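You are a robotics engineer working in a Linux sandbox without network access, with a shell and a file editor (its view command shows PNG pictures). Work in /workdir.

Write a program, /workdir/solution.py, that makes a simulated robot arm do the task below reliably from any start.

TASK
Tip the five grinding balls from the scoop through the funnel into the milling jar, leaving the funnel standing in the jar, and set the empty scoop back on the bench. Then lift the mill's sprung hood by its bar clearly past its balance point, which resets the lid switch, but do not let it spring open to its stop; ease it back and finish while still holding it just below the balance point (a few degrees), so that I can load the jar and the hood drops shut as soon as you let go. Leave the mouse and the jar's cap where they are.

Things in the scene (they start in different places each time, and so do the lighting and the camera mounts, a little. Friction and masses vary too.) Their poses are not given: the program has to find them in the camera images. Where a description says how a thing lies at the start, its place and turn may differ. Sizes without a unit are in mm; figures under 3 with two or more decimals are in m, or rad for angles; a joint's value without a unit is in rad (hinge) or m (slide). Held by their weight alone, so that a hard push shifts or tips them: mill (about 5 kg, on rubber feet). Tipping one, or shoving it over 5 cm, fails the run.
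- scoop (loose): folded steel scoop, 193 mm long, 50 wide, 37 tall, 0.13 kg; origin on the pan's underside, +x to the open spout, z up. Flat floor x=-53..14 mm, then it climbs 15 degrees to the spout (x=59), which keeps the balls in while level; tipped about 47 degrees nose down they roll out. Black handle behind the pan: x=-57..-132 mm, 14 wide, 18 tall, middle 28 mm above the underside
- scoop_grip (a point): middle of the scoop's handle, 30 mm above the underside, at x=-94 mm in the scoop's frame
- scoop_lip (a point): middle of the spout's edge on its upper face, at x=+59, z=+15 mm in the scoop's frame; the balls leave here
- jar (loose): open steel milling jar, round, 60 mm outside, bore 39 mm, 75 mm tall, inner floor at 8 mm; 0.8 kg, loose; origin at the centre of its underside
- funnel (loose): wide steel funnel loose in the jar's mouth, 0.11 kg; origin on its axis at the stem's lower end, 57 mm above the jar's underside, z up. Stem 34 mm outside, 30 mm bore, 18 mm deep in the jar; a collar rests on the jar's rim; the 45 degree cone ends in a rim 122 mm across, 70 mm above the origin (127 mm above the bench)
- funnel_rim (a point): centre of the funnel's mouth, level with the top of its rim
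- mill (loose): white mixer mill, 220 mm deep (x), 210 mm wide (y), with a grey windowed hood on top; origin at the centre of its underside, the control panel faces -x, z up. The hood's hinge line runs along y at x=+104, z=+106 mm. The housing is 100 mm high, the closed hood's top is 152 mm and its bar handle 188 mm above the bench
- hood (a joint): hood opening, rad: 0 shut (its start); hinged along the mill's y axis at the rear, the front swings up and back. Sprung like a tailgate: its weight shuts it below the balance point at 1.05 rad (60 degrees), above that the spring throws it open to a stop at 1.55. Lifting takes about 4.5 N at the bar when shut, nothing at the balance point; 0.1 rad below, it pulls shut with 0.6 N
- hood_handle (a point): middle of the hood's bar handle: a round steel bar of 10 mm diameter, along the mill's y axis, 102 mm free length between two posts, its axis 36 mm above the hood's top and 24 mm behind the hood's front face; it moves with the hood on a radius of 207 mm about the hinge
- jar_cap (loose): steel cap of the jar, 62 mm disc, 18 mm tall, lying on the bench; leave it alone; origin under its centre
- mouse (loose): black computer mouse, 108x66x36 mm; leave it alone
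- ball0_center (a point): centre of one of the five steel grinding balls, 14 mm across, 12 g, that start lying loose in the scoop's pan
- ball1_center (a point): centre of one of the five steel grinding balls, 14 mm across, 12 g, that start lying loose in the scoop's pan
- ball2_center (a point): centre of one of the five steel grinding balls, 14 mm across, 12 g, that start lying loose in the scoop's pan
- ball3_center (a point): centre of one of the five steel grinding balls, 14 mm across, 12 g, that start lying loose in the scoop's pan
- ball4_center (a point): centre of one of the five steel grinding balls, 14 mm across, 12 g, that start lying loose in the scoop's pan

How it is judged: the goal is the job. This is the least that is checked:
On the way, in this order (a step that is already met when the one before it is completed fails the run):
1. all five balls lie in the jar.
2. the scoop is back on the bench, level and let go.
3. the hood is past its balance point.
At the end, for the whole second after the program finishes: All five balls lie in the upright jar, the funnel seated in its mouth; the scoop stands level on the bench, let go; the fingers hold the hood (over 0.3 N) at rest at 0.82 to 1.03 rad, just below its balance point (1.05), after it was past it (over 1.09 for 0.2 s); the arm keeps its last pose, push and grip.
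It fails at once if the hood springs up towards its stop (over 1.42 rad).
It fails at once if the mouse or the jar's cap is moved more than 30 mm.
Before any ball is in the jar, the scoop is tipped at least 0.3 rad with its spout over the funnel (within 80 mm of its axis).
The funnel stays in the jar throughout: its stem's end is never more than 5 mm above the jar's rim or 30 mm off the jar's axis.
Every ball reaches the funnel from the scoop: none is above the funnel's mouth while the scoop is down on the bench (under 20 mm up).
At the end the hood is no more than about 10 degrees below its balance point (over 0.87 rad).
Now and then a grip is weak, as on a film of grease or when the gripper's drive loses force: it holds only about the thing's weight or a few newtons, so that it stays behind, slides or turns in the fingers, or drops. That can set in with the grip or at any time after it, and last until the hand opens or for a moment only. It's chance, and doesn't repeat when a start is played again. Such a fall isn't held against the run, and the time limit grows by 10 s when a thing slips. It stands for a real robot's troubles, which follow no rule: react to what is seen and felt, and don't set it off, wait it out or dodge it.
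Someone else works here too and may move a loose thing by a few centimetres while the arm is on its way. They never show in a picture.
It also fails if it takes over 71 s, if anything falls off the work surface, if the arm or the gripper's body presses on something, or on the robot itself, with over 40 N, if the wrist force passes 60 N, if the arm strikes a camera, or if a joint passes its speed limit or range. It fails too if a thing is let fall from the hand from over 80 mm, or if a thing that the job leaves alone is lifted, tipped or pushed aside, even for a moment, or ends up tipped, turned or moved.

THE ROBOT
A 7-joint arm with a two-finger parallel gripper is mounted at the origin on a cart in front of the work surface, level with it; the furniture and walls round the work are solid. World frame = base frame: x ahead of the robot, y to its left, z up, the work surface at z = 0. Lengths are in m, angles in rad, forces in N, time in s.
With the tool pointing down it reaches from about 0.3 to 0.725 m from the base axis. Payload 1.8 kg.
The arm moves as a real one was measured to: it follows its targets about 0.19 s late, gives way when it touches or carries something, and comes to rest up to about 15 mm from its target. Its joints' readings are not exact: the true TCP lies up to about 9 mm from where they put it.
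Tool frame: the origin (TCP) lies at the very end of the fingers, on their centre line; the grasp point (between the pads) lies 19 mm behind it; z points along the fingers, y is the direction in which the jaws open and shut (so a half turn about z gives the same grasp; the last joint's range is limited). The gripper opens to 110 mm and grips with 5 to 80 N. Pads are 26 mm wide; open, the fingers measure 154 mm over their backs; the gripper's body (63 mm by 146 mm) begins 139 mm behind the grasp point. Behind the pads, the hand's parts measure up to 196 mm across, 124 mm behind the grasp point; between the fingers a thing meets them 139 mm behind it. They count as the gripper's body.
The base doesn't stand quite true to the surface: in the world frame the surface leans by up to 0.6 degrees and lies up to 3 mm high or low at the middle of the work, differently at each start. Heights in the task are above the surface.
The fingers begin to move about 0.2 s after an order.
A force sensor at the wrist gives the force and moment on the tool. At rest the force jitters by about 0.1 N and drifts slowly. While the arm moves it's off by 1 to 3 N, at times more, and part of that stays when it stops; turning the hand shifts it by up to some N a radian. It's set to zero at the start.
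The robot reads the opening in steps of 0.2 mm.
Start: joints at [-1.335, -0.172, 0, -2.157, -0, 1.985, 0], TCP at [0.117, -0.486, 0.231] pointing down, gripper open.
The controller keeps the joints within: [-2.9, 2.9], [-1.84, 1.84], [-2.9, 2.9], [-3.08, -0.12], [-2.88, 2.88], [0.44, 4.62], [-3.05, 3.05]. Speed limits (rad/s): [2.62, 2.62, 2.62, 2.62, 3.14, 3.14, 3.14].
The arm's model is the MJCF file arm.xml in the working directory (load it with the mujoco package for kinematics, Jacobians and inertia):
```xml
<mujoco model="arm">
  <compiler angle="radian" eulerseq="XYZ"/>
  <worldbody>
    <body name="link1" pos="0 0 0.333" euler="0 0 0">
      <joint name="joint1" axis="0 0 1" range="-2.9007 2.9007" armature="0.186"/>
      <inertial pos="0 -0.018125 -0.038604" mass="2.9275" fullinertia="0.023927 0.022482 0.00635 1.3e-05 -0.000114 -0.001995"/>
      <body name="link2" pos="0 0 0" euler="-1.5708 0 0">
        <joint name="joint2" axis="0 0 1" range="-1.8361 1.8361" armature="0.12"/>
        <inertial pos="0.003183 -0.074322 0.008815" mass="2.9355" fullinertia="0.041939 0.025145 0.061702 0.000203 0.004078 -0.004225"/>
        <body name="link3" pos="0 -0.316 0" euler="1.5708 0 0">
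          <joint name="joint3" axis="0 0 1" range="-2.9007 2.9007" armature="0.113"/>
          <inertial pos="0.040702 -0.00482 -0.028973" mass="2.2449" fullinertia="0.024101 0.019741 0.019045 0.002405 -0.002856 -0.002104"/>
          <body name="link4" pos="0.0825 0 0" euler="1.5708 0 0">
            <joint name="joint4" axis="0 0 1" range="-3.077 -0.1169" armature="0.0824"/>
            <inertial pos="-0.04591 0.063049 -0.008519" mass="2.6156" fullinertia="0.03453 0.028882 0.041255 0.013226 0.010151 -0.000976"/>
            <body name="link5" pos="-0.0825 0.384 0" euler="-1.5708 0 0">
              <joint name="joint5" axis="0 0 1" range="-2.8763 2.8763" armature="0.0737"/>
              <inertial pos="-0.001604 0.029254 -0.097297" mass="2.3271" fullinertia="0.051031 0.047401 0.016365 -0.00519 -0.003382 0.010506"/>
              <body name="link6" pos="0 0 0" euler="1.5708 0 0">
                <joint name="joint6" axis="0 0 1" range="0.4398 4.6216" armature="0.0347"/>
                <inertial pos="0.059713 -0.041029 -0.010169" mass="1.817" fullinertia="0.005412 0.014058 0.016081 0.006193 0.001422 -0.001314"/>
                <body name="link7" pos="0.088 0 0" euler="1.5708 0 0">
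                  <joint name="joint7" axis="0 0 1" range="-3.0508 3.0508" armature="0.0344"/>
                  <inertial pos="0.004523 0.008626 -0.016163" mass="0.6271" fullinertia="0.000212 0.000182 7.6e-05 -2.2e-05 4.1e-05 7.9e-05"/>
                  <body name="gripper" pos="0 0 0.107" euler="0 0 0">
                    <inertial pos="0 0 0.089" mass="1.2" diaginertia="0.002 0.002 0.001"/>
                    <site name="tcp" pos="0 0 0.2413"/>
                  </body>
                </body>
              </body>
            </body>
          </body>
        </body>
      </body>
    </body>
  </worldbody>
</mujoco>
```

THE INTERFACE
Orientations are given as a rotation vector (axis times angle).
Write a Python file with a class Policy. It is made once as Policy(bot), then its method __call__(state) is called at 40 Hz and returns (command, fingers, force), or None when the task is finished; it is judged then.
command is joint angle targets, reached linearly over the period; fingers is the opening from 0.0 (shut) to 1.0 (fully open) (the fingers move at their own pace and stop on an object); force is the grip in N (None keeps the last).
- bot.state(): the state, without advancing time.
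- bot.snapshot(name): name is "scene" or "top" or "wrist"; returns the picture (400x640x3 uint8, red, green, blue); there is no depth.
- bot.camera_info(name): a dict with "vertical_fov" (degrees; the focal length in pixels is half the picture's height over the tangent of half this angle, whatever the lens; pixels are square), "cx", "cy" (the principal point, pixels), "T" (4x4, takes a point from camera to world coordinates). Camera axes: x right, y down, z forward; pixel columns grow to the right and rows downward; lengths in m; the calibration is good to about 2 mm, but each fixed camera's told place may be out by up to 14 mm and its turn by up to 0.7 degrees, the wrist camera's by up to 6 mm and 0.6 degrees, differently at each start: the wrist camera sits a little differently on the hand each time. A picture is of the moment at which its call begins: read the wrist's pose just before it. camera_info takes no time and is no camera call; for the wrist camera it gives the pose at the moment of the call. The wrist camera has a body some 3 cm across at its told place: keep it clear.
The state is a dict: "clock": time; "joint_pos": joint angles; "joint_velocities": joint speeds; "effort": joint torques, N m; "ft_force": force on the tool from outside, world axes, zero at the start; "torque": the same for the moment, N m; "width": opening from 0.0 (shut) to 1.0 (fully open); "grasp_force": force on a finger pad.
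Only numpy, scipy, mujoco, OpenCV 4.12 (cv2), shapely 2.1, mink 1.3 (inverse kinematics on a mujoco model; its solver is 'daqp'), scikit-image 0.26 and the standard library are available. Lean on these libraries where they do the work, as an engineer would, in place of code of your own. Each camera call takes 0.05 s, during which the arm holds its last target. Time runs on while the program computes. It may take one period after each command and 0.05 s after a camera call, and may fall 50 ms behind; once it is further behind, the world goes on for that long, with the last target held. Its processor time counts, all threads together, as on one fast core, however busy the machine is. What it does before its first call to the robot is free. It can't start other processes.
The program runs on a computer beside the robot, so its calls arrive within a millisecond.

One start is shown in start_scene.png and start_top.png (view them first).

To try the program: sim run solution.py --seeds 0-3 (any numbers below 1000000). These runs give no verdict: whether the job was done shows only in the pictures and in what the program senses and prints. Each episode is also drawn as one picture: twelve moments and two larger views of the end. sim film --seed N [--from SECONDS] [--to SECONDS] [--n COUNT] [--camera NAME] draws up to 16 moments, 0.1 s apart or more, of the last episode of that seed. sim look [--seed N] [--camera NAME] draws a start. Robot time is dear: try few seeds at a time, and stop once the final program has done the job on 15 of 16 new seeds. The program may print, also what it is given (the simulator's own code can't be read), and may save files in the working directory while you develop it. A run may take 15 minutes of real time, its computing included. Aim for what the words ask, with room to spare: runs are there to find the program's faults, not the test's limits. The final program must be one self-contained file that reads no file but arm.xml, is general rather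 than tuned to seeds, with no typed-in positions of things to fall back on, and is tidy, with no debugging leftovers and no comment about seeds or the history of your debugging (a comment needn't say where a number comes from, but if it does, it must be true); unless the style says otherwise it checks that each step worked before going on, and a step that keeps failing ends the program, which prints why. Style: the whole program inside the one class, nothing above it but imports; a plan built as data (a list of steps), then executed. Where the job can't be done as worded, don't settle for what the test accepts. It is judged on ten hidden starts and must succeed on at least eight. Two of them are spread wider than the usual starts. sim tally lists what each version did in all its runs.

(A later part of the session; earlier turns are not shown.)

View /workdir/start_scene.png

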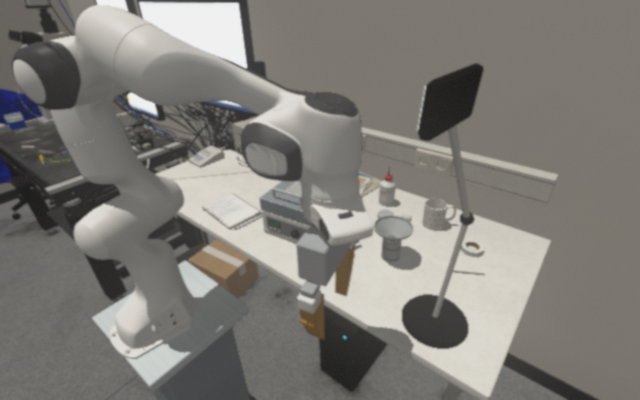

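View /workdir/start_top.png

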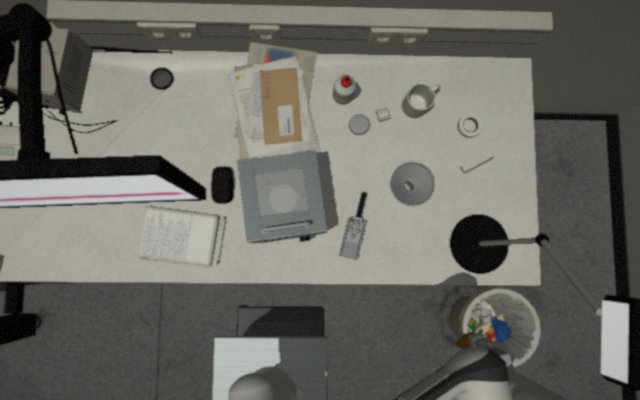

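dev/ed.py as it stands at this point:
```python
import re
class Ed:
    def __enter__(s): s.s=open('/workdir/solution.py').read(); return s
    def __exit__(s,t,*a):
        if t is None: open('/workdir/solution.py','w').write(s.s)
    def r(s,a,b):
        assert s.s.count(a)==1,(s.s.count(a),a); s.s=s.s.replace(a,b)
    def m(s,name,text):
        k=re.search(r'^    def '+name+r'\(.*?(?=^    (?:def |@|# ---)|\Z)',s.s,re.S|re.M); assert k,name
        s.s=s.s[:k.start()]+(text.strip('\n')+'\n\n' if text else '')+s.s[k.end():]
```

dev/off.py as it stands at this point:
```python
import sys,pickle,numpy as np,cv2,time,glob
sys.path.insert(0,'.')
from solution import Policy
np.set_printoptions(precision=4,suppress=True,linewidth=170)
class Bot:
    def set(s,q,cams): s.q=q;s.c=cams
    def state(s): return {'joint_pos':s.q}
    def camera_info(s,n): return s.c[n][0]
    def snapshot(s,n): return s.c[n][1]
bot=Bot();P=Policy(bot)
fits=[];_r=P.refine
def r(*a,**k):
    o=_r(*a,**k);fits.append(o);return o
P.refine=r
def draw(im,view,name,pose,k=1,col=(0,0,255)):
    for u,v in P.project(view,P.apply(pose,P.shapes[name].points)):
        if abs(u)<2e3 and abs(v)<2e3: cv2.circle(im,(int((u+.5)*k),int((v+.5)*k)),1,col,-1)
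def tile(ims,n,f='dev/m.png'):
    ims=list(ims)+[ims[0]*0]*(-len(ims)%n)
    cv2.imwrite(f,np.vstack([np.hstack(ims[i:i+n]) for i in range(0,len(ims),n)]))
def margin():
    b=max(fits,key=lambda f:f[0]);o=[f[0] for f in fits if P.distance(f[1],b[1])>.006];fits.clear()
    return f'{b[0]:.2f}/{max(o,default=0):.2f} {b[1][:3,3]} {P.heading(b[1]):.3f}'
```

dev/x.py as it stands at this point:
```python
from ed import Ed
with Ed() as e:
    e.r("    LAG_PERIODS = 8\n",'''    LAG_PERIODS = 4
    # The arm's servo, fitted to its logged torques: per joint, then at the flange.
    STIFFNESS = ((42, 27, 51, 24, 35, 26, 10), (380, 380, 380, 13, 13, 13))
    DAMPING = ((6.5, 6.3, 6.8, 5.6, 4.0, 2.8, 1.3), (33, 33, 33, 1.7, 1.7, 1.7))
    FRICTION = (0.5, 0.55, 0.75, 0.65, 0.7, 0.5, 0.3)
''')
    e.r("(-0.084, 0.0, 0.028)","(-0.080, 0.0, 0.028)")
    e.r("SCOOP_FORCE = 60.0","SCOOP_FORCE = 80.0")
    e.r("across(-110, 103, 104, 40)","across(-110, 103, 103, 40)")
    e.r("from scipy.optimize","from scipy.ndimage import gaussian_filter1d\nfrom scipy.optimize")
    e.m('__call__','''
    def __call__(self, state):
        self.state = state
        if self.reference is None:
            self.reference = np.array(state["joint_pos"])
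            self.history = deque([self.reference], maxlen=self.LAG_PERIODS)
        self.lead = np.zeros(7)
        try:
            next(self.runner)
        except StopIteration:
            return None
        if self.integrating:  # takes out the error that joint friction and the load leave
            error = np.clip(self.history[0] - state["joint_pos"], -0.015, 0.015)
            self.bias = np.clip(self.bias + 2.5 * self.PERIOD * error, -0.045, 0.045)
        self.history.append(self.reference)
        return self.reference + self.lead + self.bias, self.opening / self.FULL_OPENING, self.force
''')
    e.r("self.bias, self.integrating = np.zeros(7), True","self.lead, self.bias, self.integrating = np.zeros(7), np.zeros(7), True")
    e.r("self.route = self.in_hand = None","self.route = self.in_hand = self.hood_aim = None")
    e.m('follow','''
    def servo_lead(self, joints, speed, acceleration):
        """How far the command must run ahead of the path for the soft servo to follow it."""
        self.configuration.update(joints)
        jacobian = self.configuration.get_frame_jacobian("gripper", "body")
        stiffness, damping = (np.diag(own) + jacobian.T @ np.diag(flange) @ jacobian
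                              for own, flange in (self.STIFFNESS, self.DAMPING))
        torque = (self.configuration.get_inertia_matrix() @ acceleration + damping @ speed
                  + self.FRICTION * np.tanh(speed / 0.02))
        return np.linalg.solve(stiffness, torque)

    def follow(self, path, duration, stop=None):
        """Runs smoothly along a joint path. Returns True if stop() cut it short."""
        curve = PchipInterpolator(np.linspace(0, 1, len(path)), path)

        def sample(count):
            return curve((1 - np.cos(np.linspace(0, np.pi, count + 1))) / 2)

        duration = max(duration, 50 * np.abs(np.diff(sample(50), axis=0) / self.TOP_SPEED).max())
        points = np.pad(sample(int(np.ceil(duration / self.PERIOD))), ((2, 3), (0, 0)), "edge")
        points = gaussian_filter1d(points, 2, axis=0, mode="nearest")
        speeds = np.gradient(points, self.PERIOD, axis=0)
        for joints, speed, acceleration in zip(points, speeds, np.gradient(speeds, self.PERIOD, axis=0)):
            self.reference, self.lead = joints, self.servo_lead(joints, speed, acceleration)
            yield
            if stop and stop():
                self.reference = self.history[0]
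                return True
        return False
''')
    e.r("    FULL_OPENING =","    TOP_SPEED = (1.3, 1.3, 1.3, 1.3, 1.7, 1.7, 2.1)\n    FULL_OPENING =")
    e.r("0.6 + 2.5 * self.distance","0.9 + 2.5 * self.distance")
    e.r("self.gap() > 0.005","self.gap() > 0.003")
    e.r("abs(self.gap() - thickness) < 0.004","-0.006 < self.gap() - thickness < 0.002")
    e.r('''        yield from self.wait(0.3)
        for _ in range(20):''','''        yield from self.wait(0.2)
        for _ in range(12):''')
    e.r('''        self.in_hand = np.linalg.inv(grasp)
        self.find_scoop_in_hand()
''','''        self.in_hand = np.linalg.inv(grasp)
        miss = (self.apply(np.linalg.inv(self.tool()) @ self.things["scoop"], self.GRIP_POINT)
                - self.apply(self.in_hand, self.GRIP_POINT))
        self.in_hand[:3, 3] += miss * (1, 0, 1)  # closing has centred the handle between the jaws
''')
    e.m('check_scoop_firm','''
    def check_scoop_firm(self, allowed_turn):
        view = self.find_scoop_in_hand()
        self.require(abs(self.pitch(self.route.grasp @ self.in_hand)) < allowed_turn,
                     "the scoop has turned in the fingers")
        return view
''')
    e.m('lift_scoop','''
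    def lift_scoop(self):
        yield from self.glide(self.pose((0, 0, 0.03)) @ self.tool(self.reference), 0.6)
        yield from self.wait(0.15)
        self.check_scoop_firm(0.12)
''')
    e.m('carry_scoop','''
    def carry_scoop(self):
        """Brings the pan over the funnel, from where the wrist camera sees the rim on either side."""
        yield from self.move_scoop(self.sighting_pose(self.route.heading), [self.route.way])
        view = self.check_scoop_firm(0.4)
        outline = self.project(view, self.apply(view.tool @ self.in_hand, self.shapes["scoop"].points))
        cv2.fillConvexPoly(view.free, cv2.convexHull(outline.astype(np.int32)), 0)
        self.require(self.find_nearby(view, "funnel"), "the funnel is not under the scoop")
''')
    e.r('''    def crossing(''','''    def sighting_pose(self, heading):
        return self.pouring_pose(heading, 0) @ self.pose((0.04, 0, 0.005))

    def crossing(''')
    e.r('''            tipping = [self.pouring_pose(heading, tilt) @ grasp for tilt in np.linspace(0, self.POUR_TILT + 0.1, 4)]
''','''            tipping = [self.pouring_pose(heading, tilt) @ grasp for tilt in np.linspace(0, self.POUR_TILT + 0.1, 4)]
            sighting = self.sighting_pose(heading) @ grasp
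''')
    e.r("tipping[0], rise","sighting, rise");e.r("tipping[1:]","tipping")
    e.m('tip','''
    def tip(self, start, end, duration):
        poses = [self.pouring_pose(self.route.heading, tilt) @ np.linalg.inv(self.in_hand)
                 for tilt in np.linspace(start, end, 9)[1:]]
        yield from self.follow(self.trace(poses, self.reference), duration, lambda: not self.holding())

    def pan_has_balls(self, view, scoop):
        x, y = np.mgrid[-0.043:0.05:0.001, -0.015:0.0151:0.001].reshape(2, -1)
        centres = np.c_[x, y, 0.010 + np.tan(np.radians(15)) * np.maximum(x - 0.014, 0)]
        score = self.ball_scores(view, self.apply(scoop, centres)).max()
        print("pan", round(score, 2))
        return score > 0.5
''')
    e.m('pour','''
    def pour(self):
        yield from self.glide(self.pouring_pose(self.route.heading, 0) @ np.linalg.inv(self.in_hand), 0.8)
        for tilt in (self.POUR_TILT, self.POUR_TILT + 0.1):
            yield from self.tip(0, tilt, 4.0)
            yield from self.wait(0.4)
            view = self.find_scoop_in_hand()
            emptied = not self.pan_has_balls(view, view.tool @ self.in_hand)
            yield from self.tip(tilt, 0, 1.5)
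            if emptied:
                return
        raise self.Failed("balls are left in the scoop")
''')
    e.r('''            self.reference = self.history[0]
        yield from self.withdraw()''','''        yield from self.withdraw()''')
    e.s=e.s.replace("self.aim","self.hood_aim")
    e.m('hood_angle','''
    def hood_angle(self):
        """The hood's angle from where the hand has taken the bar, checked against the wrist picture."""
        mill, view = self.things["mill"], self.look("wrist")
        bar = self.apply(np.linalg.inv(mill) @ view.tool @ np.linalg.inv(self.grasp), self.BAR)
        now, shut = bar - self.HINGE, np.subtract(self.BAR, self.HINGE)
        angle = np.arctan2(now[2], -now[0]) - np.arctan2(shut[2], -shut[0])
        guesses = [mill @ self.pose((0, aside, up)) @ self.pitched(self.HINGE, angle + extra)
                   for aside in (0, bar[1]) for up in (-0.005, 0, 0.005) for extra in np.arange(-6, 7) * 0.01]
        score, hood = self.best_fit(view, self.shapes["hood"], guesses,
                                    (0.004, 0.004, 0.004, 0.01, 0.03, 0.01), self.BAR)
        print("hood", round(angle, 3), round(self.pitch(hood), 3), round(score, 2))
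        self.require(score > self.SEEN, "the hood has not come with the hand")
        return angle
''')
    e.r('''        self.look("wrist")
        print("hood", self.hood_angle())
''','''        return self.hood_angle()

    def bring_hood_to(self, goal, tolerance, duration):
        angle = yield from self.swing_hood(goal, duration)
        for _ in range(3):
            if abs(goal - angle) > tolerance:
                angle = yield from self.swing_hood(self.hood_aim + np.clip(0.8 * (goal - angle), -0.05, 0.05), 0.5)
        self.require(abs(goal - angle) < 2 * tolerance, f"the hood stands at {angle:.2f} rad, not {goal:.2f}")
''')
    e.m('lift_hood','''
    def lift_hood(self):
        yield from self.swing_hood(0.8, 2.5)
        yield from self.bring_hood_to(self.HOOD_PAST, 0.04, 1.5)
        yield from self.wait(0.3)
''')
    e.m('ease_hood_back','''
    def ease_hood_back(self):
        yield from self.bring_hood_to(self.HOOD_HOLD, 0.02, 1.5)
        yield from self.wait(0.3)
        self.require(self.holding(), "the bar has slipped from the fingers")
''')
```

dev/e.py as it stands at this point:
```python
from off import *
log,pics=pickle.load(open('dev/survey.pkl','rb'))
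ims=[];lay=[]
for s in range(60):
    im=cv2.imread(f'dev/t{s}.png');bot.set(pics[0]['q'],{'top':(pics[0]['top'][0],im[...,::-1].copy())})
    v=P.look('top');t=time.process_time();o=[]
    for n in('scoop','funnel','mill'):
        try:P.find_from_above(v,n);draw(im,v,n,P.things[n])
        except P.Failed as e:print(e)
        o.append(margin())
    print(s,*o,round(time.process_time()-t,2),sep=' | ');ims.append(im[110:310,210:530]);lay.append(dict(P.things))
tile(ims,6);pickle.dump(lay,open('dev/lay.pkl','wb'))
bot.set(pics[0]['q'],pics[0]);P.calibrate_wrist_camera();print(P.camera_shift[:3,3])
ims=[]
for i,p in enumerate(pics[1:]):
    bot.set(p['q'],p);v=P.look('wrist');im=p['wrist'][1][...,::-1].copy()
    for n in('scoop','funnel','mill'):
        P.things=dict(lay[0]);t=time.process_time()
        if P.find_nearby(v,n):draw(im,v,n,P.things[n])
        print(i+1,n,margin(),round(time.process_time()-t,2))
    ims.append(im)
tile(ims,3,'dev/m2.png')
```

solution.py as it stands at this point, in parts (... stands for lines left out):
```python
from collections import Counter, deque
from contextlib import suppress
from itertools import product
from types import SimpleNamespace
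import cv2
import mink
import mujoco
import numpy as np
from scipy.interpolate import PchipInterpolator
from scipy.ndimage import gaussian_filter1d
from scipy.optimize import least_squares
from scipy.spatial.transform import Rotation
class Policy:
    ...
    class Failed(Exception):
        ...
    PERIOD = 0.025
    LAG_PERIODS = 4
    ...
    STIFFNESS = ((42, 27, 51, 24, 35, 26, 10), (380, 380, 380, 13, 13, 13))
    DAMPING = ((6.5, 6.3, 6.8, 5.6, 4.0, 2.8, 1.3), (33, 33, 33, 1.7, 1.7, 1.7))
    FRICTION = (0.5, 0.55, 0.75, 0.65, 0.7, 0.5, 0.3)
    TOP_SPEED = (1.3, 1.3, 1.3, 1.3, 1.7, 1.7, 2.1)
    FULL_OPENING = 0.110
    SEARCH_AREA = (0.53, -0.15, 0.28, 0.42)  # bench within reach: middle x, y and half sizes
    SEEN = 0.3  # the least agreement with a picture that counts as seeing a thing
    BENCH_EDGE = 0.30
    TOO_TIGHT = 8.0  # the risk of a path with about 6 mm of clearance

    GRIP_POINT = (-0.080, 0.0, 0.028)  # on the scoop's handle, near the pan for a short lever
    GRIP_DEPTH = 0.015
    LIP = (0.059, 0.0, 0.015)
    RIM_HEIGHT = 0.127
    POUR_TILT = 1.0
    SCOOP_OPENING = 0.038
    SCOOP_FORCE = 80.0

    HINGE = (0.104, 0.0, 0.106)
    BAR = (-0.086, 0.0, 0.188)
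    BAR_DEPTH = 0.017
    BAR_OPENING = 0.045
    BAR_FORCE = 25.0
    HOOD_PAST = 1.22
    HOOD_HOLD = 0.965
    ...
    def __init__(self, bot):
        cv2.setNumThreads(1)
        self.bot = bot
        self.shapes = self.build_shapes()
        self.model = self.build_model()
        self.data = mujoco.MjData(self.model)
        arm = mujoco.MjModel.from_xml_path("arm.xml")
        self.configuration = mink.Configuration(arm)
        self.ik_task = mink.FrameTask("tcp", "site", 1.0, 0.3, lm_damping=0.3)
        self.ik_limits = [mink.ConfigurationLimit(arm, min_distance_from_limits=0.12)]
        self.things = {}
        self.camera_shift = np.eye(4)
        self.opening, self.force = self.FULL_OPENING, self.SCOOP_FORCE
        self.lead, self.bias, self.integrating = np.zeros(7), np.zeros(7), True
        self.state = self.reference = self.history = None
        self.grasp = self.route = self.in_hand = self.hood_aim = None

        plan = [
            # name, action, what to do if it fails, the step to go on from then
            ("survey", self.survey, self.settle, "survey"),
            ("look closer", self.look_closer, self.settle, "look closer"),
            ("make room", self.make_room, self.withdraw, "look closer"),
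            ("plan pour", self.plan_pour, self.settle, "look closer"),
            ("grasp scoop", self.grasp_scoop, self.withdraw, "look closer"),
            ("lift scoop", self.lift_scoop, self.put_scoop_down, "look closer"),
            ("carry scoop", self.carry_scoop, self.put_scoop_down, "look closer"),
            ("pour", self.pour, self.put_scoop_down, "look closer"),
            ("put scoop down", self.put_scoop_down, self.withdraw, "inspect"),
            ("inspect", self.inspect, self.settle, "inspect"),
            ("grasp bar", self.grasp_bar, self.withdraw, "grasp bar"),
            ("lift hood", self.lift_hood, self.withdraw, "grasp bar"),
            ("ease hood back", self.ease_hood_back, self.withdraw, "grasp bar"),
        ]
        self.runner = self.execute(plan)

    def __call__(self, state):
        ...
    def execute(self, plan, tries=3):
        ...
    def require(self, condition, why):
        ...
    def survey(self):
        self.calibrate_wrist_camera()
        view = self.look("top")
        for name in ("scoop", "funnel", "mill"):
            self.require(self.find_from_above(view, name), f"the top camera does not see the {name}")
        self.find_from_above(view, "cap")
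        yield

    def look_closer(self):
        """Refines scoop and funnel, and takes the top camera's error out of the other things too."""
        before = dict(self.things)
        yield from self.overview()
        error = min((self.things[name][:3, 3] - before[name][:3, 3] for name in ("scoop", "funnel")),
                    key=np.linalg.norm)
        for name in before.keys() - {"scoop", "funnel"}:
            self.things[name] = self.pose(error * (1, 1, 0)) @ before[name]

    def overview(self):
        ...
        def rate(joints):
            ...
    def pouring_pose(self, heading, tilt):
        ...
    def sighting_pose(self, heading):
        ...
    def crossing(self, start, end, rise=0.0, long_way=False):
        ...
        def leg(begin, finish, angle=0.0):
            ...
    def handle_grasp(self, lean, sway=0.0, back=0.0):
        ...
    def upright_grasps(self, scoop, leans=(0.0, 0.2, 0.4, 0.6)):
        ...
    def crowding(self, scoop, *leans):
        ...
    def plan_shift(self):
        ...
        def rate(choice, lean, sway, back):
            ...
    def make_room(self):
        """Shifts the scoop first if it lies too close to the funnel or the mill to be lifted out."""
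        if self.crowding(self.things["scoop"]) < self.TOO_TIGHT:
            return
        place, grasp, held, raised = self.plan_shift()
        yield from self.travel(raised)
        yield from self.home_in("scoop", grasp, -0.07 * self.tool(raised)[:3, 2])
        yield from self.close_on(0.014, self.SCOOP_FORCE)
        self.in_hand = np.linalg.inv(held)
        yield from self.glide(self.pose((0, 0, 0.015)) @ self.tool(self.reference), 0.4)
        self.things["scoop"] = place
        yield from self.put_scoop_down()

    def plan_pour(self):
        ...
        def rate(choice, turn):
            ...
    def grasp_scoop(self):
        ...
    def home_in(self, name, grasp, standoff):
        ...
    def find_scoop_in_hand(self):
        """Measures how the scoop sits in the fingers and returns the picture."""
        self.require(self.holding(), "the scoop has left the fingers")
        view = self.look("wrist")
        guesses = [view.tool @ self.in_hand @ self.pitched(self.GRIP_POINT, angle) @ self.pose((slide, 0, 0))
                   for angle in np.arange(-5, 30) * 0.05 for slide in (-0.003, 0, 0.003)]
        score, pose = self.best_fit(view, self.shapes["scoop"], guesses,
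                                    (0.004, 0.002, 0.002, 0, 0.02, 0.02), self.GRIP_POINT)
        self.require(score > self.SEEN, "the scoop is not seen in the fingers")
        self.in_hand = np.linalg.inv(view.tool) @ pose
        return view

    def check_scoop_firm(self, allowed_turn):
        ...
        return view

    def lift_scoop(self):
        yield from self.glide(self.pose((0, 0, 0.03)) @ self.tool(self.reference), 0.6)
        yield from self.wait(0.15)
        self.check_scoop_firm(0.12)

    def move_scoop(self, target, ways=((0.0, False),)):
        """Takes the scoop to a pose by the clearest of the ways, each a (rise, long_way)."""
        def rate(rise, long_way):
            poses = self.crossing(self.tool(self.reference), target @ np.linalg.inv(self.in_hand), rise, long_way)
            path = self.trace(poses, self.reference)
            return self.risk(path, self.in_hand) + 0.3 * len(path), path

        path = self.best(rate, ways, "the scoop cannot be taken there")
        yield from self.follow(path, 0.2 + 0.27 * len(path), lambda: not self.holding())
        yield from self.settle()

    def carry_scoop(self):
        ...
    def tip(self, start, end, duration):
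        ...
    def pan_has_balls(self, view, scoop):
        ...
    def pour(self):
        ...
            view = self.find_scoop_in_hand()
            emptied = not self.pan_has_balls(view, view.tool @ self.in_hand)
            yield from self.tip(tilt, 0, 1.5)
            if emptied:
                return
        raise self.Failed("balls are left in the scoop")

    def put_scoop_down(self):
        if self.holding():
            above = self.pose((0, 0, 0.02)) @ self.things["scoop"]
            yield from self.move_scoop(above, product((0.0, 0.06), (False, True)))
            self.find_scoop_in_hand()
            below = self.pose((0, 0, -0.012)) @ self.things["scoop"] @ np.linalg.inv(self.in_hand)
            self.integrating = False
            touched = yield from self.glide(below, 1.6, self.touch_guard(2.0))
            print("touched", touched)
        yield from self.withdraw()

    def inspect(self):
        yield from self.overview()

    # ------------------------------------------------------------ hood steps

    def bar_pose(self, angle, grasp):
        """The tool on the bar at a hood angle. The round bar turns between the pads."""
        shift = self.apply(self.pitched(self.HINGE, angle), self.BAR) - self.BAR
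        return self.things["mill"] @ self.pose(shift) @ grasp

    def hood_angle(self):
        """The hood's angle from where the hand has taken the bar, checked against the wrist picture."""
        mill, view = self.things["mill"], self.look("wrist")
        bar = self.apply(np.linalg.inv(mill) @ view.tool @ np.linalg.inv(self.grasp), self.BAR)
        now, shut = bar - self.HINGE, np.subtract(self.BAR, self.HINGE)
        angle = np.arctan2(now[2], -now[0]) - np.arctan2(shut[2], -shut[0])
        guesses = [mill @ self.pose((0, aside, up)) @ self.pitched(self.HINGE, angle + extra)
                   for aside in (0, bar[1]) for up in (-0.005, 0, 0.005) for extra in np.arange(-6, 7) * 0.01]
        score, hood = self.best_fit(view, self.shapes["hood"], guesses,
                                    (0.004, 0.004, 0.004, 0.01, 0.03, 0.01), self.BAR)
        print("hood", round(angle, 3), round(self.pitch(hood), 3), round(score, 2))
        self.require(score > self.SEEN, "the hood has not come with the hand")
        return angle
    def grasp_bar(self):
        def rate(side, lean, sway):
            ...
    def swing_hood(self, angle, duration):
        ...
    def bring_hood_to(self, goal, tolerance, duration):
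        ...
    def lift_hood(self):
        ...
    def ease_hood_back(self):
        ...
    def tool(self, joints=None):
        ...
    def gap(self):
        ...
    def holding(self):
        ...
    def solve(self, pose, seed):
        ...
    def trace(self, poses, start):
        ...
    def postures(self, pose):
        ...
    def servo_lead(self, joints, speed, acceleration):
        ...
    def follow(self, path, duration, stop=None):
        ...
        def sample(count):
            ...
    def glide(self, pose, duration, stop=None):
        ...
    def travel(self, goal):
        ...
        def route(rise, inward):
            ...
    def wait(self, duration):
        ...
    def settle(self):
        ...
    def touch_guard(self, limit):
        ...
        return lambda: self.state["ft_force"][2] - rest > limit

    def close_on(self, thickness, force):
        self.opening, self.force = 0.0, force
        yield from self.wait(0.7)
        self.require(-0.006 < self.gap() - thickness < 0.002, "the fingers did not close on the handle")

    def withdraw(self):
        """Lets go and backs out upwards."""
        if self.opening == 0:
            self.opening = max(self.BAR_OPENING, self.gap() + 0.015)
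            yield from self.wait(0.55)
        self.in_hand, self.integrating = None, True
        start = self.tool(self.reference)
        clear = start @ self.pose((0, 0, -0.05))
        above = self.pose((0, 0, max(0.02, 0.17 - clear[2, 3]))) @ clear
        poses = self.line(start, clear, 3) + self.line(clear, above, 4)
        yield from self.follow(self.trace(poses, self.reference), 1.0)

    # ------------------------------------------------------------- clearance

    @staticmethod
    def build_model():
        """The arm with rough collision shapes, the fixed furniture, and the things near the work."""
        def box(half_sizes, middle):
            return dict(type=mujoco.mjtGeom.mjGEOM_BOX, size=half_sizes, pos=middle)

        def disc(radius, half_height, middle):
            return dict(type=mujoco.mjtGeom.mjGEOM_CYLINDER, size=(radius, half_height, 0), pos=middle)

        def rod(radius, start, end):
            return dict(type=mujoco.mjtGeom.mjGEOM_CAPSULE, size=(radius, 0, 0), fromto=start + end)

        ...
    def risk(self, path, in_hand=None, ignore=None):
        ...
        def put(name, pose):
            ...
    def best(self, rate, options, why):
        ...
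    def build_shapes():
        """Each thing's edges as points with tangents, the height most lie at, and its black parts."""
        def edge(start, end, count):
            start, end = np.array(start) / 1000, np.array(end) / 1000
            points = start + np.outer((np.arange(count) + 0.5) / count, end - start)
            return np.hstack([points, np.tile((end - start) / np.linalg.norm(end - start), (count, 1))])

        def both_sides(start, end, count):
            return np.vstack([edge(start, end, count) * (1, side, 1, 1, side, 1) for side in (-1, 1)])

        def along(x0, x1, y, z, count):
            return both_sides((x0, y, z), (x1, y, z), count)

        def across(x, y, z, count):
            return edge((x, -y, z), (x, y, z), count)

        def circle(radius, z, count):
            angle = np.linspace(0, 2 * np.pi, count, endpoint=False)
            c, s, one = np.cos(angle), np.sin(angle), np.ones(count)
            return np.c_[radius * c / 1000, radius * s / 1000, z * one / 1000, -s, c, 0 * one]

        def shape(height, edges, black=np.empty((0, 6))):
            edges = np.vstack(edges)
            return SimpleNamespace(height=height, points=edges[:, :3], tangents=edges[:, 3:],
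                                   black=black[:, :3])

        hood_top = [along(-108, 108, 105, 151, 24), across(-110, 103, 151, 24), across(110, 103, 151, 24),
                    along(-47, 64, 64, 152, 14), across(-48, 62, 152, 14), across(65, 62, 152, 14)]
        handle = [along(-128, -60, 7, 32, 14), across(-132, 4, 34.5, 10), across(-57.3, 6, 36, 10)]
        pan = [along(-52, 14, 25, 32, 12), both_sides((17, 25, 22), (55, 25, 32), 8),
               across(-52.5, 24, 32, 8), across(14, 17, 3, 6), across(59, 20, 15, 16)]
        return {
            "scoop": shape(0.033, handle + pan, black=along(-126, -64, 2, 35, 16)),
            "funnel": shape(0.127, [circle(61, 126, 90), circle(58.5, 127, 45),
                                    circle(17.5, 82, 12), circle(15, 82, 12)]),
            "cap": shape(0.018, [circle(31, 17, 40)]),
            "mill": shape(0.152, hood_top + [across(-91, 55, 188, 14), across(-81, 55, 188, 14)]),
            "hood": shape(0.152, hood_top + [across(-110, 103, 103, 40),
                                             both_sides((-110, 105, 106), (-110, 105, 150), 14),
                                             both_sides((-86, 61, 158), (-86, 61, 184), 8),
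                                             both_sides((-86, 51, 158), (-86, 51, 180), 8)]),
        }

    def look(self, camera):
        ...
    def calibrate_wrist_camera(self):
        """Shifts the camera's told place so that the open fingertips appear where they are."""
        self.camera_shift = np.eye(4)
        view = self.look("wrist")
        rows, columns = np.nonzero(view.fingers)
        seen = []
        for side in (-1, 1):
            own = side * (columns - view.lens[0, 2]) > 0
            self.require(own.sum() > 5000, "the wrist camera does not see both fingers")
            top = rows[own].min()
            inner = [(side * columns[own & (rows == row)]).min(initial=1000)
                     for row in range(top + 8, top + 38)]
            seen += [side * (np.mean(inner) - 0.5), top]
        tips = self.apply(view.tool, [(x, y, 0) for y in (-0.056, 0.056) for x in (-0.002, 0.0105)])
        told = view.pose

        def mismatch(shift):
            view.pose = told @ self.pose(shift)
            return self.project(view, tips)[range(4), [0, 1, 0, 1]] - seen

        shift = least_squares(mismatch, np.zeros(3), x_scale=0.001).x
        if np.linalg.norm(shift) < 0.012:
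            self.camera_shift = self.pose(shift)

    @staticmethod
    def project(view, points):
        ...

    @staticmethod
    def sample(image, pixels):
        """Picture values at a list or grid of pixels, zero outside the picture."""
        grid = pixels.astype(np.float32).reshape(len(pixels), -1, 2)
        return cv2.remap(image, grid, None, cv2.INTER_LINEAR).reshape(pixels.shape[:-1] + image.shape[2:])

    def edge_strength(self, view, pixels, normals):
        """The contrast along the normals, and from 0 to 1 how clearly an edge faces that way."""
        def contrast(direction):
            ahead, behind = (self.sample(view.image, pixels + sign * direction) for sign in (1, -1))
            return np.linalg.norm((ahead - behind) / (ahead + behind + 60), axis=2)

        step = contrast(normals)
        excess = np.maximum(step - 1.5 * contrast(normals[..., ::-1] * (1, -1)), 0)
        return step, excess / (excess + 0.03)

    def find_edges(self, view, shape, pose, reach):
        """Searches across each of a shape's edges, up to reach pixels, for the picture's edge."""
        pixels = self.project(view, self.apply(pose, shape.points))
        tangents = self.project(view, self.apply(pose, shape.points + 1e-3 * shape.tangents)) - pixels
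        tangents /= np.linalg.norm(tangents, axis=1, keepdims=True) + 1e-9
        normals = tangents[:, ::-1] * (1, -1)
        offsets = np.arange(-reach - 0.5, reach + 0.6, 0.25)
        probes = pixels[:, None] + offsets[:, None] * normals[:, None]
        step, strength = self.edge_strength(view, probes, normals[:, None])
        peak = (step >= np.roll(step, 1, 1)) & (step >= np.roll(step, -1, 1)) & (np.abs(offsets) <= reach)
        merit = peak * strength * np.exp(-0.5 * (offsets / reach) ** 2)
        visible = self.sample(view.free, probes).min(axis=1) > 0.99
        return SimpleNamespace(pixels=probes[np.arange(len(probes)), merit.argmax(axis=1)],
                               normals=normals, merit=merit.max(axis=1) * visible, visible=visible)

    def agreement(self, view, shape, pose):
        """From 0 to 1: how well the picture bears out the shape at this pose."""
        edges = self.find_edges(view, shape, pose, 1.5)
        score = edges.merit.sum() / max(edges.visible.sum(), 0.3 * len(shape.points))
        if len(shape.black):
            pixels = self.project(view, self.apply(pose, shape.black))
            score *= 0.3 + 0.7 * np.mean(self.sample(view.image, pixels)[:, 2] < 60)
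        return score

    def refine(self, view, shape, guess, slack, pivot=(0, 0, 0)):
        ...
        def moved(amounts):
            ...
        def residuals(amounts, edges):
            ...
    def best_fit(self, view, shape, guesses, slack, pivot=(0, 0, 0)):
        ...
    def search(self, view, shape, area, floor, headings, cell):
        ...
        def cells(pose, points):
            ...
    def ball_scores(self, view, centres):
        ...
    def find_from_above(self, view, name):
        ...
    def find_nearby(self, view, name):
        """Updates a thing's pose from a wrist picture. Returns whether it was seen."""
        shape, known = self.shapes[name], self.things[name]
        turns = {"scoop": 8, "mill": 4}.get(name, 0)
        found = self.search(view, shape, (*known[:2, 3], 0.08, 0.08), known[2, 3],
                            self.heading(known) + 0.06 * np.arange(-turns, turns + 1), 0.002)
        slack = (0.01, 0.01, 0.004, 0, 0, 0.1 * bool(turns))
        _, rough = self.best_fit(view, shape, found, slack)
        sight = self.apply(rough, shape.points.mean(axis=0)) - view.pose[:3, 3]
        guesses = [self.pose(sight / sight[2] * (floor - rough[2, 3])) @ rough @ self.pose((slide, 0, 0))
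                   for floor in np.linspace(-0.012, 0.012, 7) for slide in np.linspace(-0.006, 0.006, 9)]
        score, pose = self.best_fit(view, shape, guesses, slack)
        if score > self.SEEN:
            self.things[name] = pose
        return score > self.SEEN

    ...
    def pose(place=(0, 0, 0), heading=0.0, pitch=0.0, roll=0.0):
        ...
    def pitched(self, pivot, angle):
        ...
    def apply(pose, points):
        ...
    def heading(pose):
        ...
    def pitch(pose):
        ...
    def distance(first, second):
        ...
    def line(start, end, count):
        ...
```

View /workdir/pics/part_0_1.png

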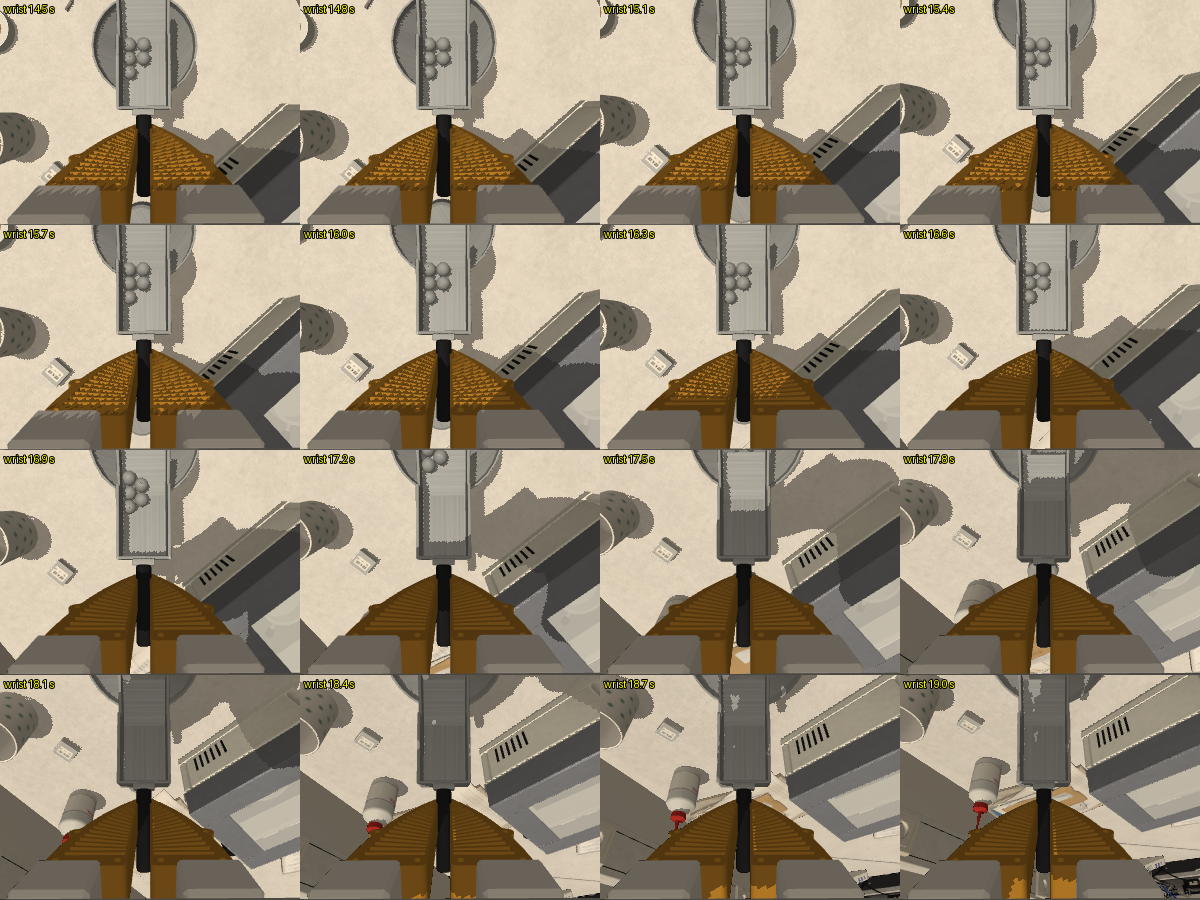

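```bash
cd /workdir; cat > dev/x.py <<'E'
from ed import Ed
with Ed() as e:
    # vision: handle anchors the fit
    e.r('''        def shape(height, edges, black=np.empty((0, 6))):
            edges = np.vstack(edges)
            return SimpleNamespace(height=height, points=edges[:, :3], tangents=edges[:, 3:],
                                   black=black[:, :3])
''','''        def shape(height, edges, black_edges=(), black=np.empty((0, 6))):
            plain, edges = np.vstack(edges), np.vstack([*edges, *black_edges])
            stark = np.arange(len(edges)) >= len(plain)
            return SimpleNamespace(height=height, points=edges[:, :3], tangents=edges[:, 3:], black=black[:, :3],
                                   weights=np.where(stark, 2.5, 1.0), contrasts=np.where(stark, 0.15, 0.03))
''')
    e.r("handle + pan, black=","pan, handle, black=")
    e.r("def edge_strength(self, view, pixels, normals):","def edge_strength(self, view, pixels, normals, faint=0.03):")
    e.r("excess / (excess + 0.03)","excess / (excess + faint)")
    e.r("normals[:, None])\n        peak","normals[:, None], shape.contrasts[:, None])\n        peak")
    e.r('''        visible = self.sample(view.free, probes).min(axis=1) > 0.99
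''','''        weights = shape.weights * (self.sample(view.free, probes).min(axis=1) > 0.99)
''')
    e.r("* visible, visible=visible)","* weights, weights=weights)")
    e.r("max(edges.visible.sum(), 0.3 * len(shape.points))","max(edges.weights.sum(), 0.3 * shape.weights.sum())")
    e.r("np.linspace(-0.012, 0.012, 7)","np.linspace(-0.014, 0.014, 8)")
    e.r("POUR_TILT = 1.0","POUR_TILT = 0.9")
    e.r("return self.pouring_pose(heading, 0) @ self.pose((0.04, 0, 0.005))",'''"""The pan over the funnel, a little nose up to keep the balls at the back."""
        return self.pouring_pose(heading, 0) @ self.pose((0.04, 0, 0)) @ self.pitched(self.GRIP_POINT, -0.1)''')
    a=e.s.index('        plan = [');b=e.s.index('        self.runner')
    e.s=e.s[:a]+'''        plan = [
            # name, action, what to do if it fails, the step to go on from then
            ("calibrate", self.calibrate_wrist_camera, self.settle, "calibrate"),
            ("survey", self.survey, self.settle, "survey"),
            ("look closer", self.look_closer, self.survey_again, "look closer"),
            ("make room", self.make_room, self.withdraw, "look closer"),
            ("plan pour", self.plan_pour, self.settle, "look closer"),
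            ("grasp scoop", self.grasp_scoop, self.withdraw, "look closer"),
            ("lift scoop", self.lift_scoop, self.lower_scoop, "grasp scoop"),
            ("carry scoop", self.carry_scoop, self.put_scoop_down, "look closer"),
            ("pour", self.pour, self.put_scoop_down, "look closer"),
            ("put scoop down", self.put_scoop_down, self.put_scoop_down, "inspect"),
            ("inspect", self.inspect, self.survey_again, "inspect"),
            ("grasp bar", self.grasp_bar, self.withdraw, "grasp bar"),
            ("lift hood", self.lift_hood, self.shut_hood, "grasp bar"),
            ("ease hood back", self.ease_hood_back, self.shut_hood, "grasp bar"),
        ]
'''+e.s[b:]
    e.r('''            self.camera_shift = self.pose(shift)
''','''            self.camera_shift = self.pose(shift)
        yield
''')
    e.r('''        self.camera_shift = np.eye(4)
        view =''','        view =')
    e.r("        self.calibrate_wrist_camera()\n","")
    e.r('''    def look_closer(''','''    def survey_again(self):
        yield from self.travel(self.parked)
        yield from self.survey()

    def look_closer(''')
    e.r('self.reference = np.array(state["joint_pos"])','self.reference = self.parked = np.array(state["joint_pos"])')
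    e.r("self.reference = self.history = None","self.reference = self.parked = self.history = None")
    e.r('''        self.in_hand = np.linalg.inv(held)
        yield from self.glide(self.pose((0, 0, 0.015)) @ self.tool(self.reference), 0.4)
        self.things["scoop"] = place
        yield from self.put_scoop_down()
''','''        yield from self.glide(self.pose((0, 0, 0.01)) @ self.tool(self.reference), 0.3)
        place[2, 3] = self.things["scoop"][2, 3]
        yield from self.glide(self.pose((0, 0, 0.008)) @ place @ held, 1.2)
        self.things["scoop"] = place
        yield from self.lower_scoop()
        self.require(self.find_nearby(self.look("wrist"), "scoop")
                     and self.distance(self.things["scoop"], place) < 0.025, "the scoop did not come along")
''')
    e.m('check_scoop_firm','')
    e.r('''self.best_fit(view, self.shapes["scoop"], guesses,
''','''self.best_fit(view, self.shapes["scoop"], guesses + [self.things["scoop"]],
''')
    e.m('lift_scoop','''
    def lift_scoop(self):
        """Lifts so little that no ball rolls out if the scoop sags, and checks that the pan came up."""
        start = self.tool()[2, 3]
        yield from self.glide(self.pose((0, 0, 0.03)) @ self.tool(self.reference), 1.2,
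                              lambda: self.tool()[2, 3] > start + 0.01)
        view = self.find_scoop_in_hand()
        rise = (view.tool @ self.in_hand)[2, 3] - self.things["scoop"][2, 3]
        print("rise", round(rise, 4), round(view.tool[2, 3] - start, 4))
        self.require(rise > 0.35 * (view.tool[2, 3] - start), "the scoop slips in the fingers")
''')
    e.r("        view = self.check_scoop_firm(0.4)\n",'''        view = self.find_scoop_in_hand()
        self.require(self.sag() < self.MOST_SAG, "the scoop has turned in the fingers")
''')
    e.r("    SCOOP_OPENING =","    MOST_SAG = 0.35  # up to this turn in the fingers, the hand makes up for it\n    SCOOP_OPENING =")
    e.r('''    def lift_scoop(''','''    def sag(self):
        return self.pitch(self.route.grasp @ self.in_hand)

    def lift_scoop(''')
    e.r("ways=((0.0, False),)","ways")
    e.r("self.tip(0, tilt, 4.0)","self.tip(0, tilt, 3.6)");e.r("self.tip(tilt, 0, 1.5)","self.tip(tilt, 0, 1.2)")
    e.m('put_scoop_down','''
    def put_scoop_down(self):
        """Takes the scoop back to its place. If it hangs nose down, lays it down over its spout."""
        home = self.things["scoop"]
        for clearance, rises in ((0.015, (0.0, 0.06, 0.12)), (0.005, (0.0,))):
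            if self.holding():
                self.find_scoop_in_hand()
                hang = self.sag() if self.sag() > self.MOST_SAG else 0.0
                yield from self.move_scoop(self.pose((0, 0, clearance)) @ home @ self.pitched(self.LIP, hang),
                                           product(rises, (False, True)))
        if self.holding() and hang:
            self.force = 5.0
            shifts = [self.apply(self.pitched(self.LIP, angle), self.GRIP_POINT) - self.GRIP_POINT
                      for angle in np.linspace(hang, 0.05, 8)[1:]]
            poses = [home @ self.pose(shift) @ self.route.grasp for shift in shifts]
            yield from self.follow(self.trace(poses, self.reference), 2.0, self.touch_guard(15))
        yield from self.lower_scoop()

    def lower_scoop(self):
        """Lowers the scoop until the bench takes its weight, and lets go."""
        if self.holding():
            self.integrating = False
            yield from self.wait(0.15)
            below = self.tool(self.reference)
            below[2, 3] = self.things["scoop"][2, 3]
            touched = yield from self.glide(below, 1.0, self.touch_guard(2.0))
            print("touched", touched, round(self.tool()[2,3]-below[2,3],4))
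        yield from self.withdraw()
''')
    e.m('withdraw','''
    def withdraw(self):
        """Lets go and backs out upwards, standing the hand up if it must to stay in reach."""
        if self.opening == 0:
            self.opening = max(self.SCOOP_OPENING, self.gap() + 0.015)
            yield from self.wait(0.5)
        self.integrating = True
        start = self.tool(self.reference)
        clear = start @ self.pose((0, 0, -0.04))

        def rate(back, upright):
            above = start @ self.pose((0, 0, -back))
            above[2, 3] = max(above[2, 3], 0.16)
            if upright:
                above = self.pose(above[:3, 3], self.heading(above), roll=np.pi)
            path = self.trace([clear] + self.line(clear, above, 3), self.reference)
            return self.risk(path[1:]) + back + upright, path

        path = self.best(rate, product((0.06, 0.14), (False, True)), "the hand cannot back out")
        yield from self.follow(path, 0.9)
''')
    e.r('''    def lift_hood(''','''    def shut_hood(self):
        """Lowers the hood if the fingers still have it, and lets go."""
        if self.holding():
            with suppress(self.Failed):
                yield from self.swing_hood(0.0, 2.5)
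        yield from self.withdraw()

    def lift_hood(''')
E
python dev/x.py; export OMP_NUM_THREADS=1
cat > dev/re.py.txt <<'E'
from off import *
for s in sys.argv[1:]:
    log,pics,shift=pickle.load(open(f'dev/run_{s}.pkl','rb'));P.camera_shift=shift
    for i,p in enumerate(pics):
        f=[f for f in p['fits'] if f[0]=='scoop']
        if p['name']=='wrist' and f and p['st']['width']>.2:
            bot.set(p['st']['joint_pos'],{p['name']:(p['ci'],p['im'])});P.things['scoop']=P.pose((.02,-.02,0))@max(f,key=lambda f:f[1])[2]
            P.find_nearby(P.look('wrist'),'scoop');print(s,i,p['step'],margin())
E
mv dev/re.py.txt dev/refit.py; python dev/refit.py 0 12; cp dev/lay.pkl dev/lay0.pkl; sed -i '/^bot.set(pics\[0\]\[.q.\],pics\[0\])/,$d' dev/e.py; python dev/e.py | awk -F'|' '{print $1,substr($2,1,10),substr($3,1,10),substr($4,1,10)}' | paste - - - -; python -c "
import pickle,numpy as np
a,b=[pickle.load(open(f,'rb')) for f in('dev/lay0.pkl','dev/lay.pkl')]
print([(i,n) for i in range(60) for n in a[i] if np.abs(a[i][n]-b[i][n])[:3,3].max()>.005])"
```

```text
0 2 look closer 0.64/0.42 [ 0.3981 -0.3254  0.0021] 2.877
0 3 grasp scoop 0.64/0.52 [ 0.4003 -0.3262 -0.001 ] 2.895
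0 4 grasp scoop 0.59/0.47 [ 0.3991 -0.3232 -0.0001] 2.897
0 5 grasp scoop 0.66/0.55 [ 0.3988 -0.3199  0.0003] 2.881
0 11 inspect 0.64/0.42 [ 0.3956 -0.3339  0.0051] 2.883
12 2 look closer 0.68/0.66 [ 0.4891 -0.3504  0.0044] 2.209
12 3 make room 0.68/0.54 [ 0.4892 -0.3521  0.0009] 2.216
12 4 make room 0.72/0.52 [ 0.4888 -0.3506  0.0013] 2.226
12 5 make room 0.76/0.61 [ 0.4888 -0.3487  0.0023] 2.228
12 7 grasp scoop 0.64/0.46 [ 0.4638 -0.3858 -0.0033] 2.225
12 8 grasp scoop 0.64/0.58 [ 0.4645 -0.3829  0.0006] 2.224
12 9 grasp scoop 0.65/0.57 [ 0.4648 -0.3824  0.0016] 2.219
12 10 grasp scoop 0.71/0.59 [ 0.4651 -0.3809  0.0023] 2.221
12 11 look closer 0.70/0.59 [ 0.4699 -0.3825  0.0109] 2.185
12 12 grasp scoop 0.63/0.52 [ 0.4659 -0.3844 -0.0028] 2.195
12 13 grasp scoop 0.63/0.56 [ 0.4657 -0.382   0.0009] 2.205
12 14 grasp scoop 0.64/0.55 [ 0.4658 -0.3817  0.0006] 2.205
12 15 grasp scoop 0.70/0.49 [ 0.4654 -0.3806  0.0022] 2.212
0   0.62/0.29  0.69/0.50  0.69/0.48	1   0.63/0.59  0.72/0.32  0.73/0.49	2   0.60/0.26  0.63/0.36  0.62/0.42	3   0.68/0.29  0.73/0.52  0.65/0.41
4   0.64/0.26  0.62/0.38  0.60/0.49	5   0.62/0.29  0.63/0.30  0.50/0.36	6   0.56/0.24  0.56/0.30  0.55/0.49	7   0.67/0.42  0.69/0.38  0.59/0.39
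8   0.59/0.24  0.65/0.58  0.53/0.41	9   0.66/0.29  0.67/0.35  0.54/0.51	10   0.60/0.25  0.61/0.31  0.56/0.36	11   0.60/0.39  0.68/0.35  0.75/0.47
12   0.59/0.30  0.64/0.39  0.52/0.48	13   0.59/0.22  0.68/0.39  0.69/0.43	14   0.62/0.43  0.69/0.35  0.71/0.48	15   0.35/0.17  0.68/0.30  0.59/0.46
16   0.61/0.23  0.70/0.50  0.49/0.41	17   0.60/0.21  0.60/0.30  0.63/0.49	18   0.62/0.28  0.71/0.52  0.56/0.37	19   0.65/0.43  0.63/0.40  0.66/0.40
20   0.60/0.33  0.67/0.32  0.67/0.42	21   0.57/0.52  0.64/0.39  0.53/0.37	22   0.56/0.26  0.68/0.35  0.45/0.29	23   0.52/0.29  0.56/0.27  0.68/0.43
24   0.34/0.28  0.66/0.44  0.57/0.44	25   0.50/0.27  0.58/0.35  0.55/0.37	26   0.55/0.28  0.73/0.21  0.63/0.41	27   0.64/0.40  0.65/0.32  0.54/0.44
28   0.59/0.55  0.71/0.32  0.75/0.51	29   0.61/0.41  0.60/0.41  0.75/0.45	30   0.54/0.44  0.63/0.39  0.56/0.39	31   0.59/0.38  0.67/0.39  0.55/0.50
32   0.64/0.34  0.63/0.40  0.55/0.37	33   0.61/0.48  0.69/0.36  0.48/0.36	34   0.58/0.18  0.68/0.29  0.59/0.47	35   0.64/0.24  0.78/0.26  0.61/0.43
36   0.61/0.21  0.59/0.31  0.58/0.46	37   0.59/0.36  0.64/0.37  0.51/0.39	38   0.61/0.25  0.62/0.47  0.57/0.37	39   0.66/0.26  0.67/0.40  0.56/0.43
40   0.62/0.22  0.60/0.43  0.67/0.49	41   0.62/0.23  0.69/0.39  0.68/0.44	42   0.60/0.24  0.63/0.29  0.57/0.40	43   0.62/0.40  0.66/0.34  0.60/0.49
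44   0.53/0.53  0.71/0.28  0.65/0.41	45   0.59/0.27  0.66/0.36  0.65/0.41	46   0.60/0.31  0.68/0.37  0.74/0.48	47   0.58/0.30  0.69/0.53  0.59/0.41
48   0.60/0.52  0.64/0.36  0.57/0.42	49   0.53/0.39  0.64/0.39  0.70/0.44	50   0.64/0.23  0.70/0.34  0.69/0.44	51   0.61/0.31  0.74/0.19  0.62/0.51
52   0.50/0.33  0.51/0.31  0.66/0.42	53   0.63/0.31  0.72/0.36  0.71/0.49	54   0.55/0.18  0.56/0.28  0.59/0.51	55   0.65/0.37  0.73/0.38  0.74/0.54
56   0.60/0.34  0.65/0.24  0.66/0.40	57   0.62/0.28  0.77/0.41  0.62/0.42	58   0.55/0.50  0.65/0.31  0.60/0.40	59   0.61/0.28  0.53/0.39  0.48/0.41
[(44, 'scoop')]
```

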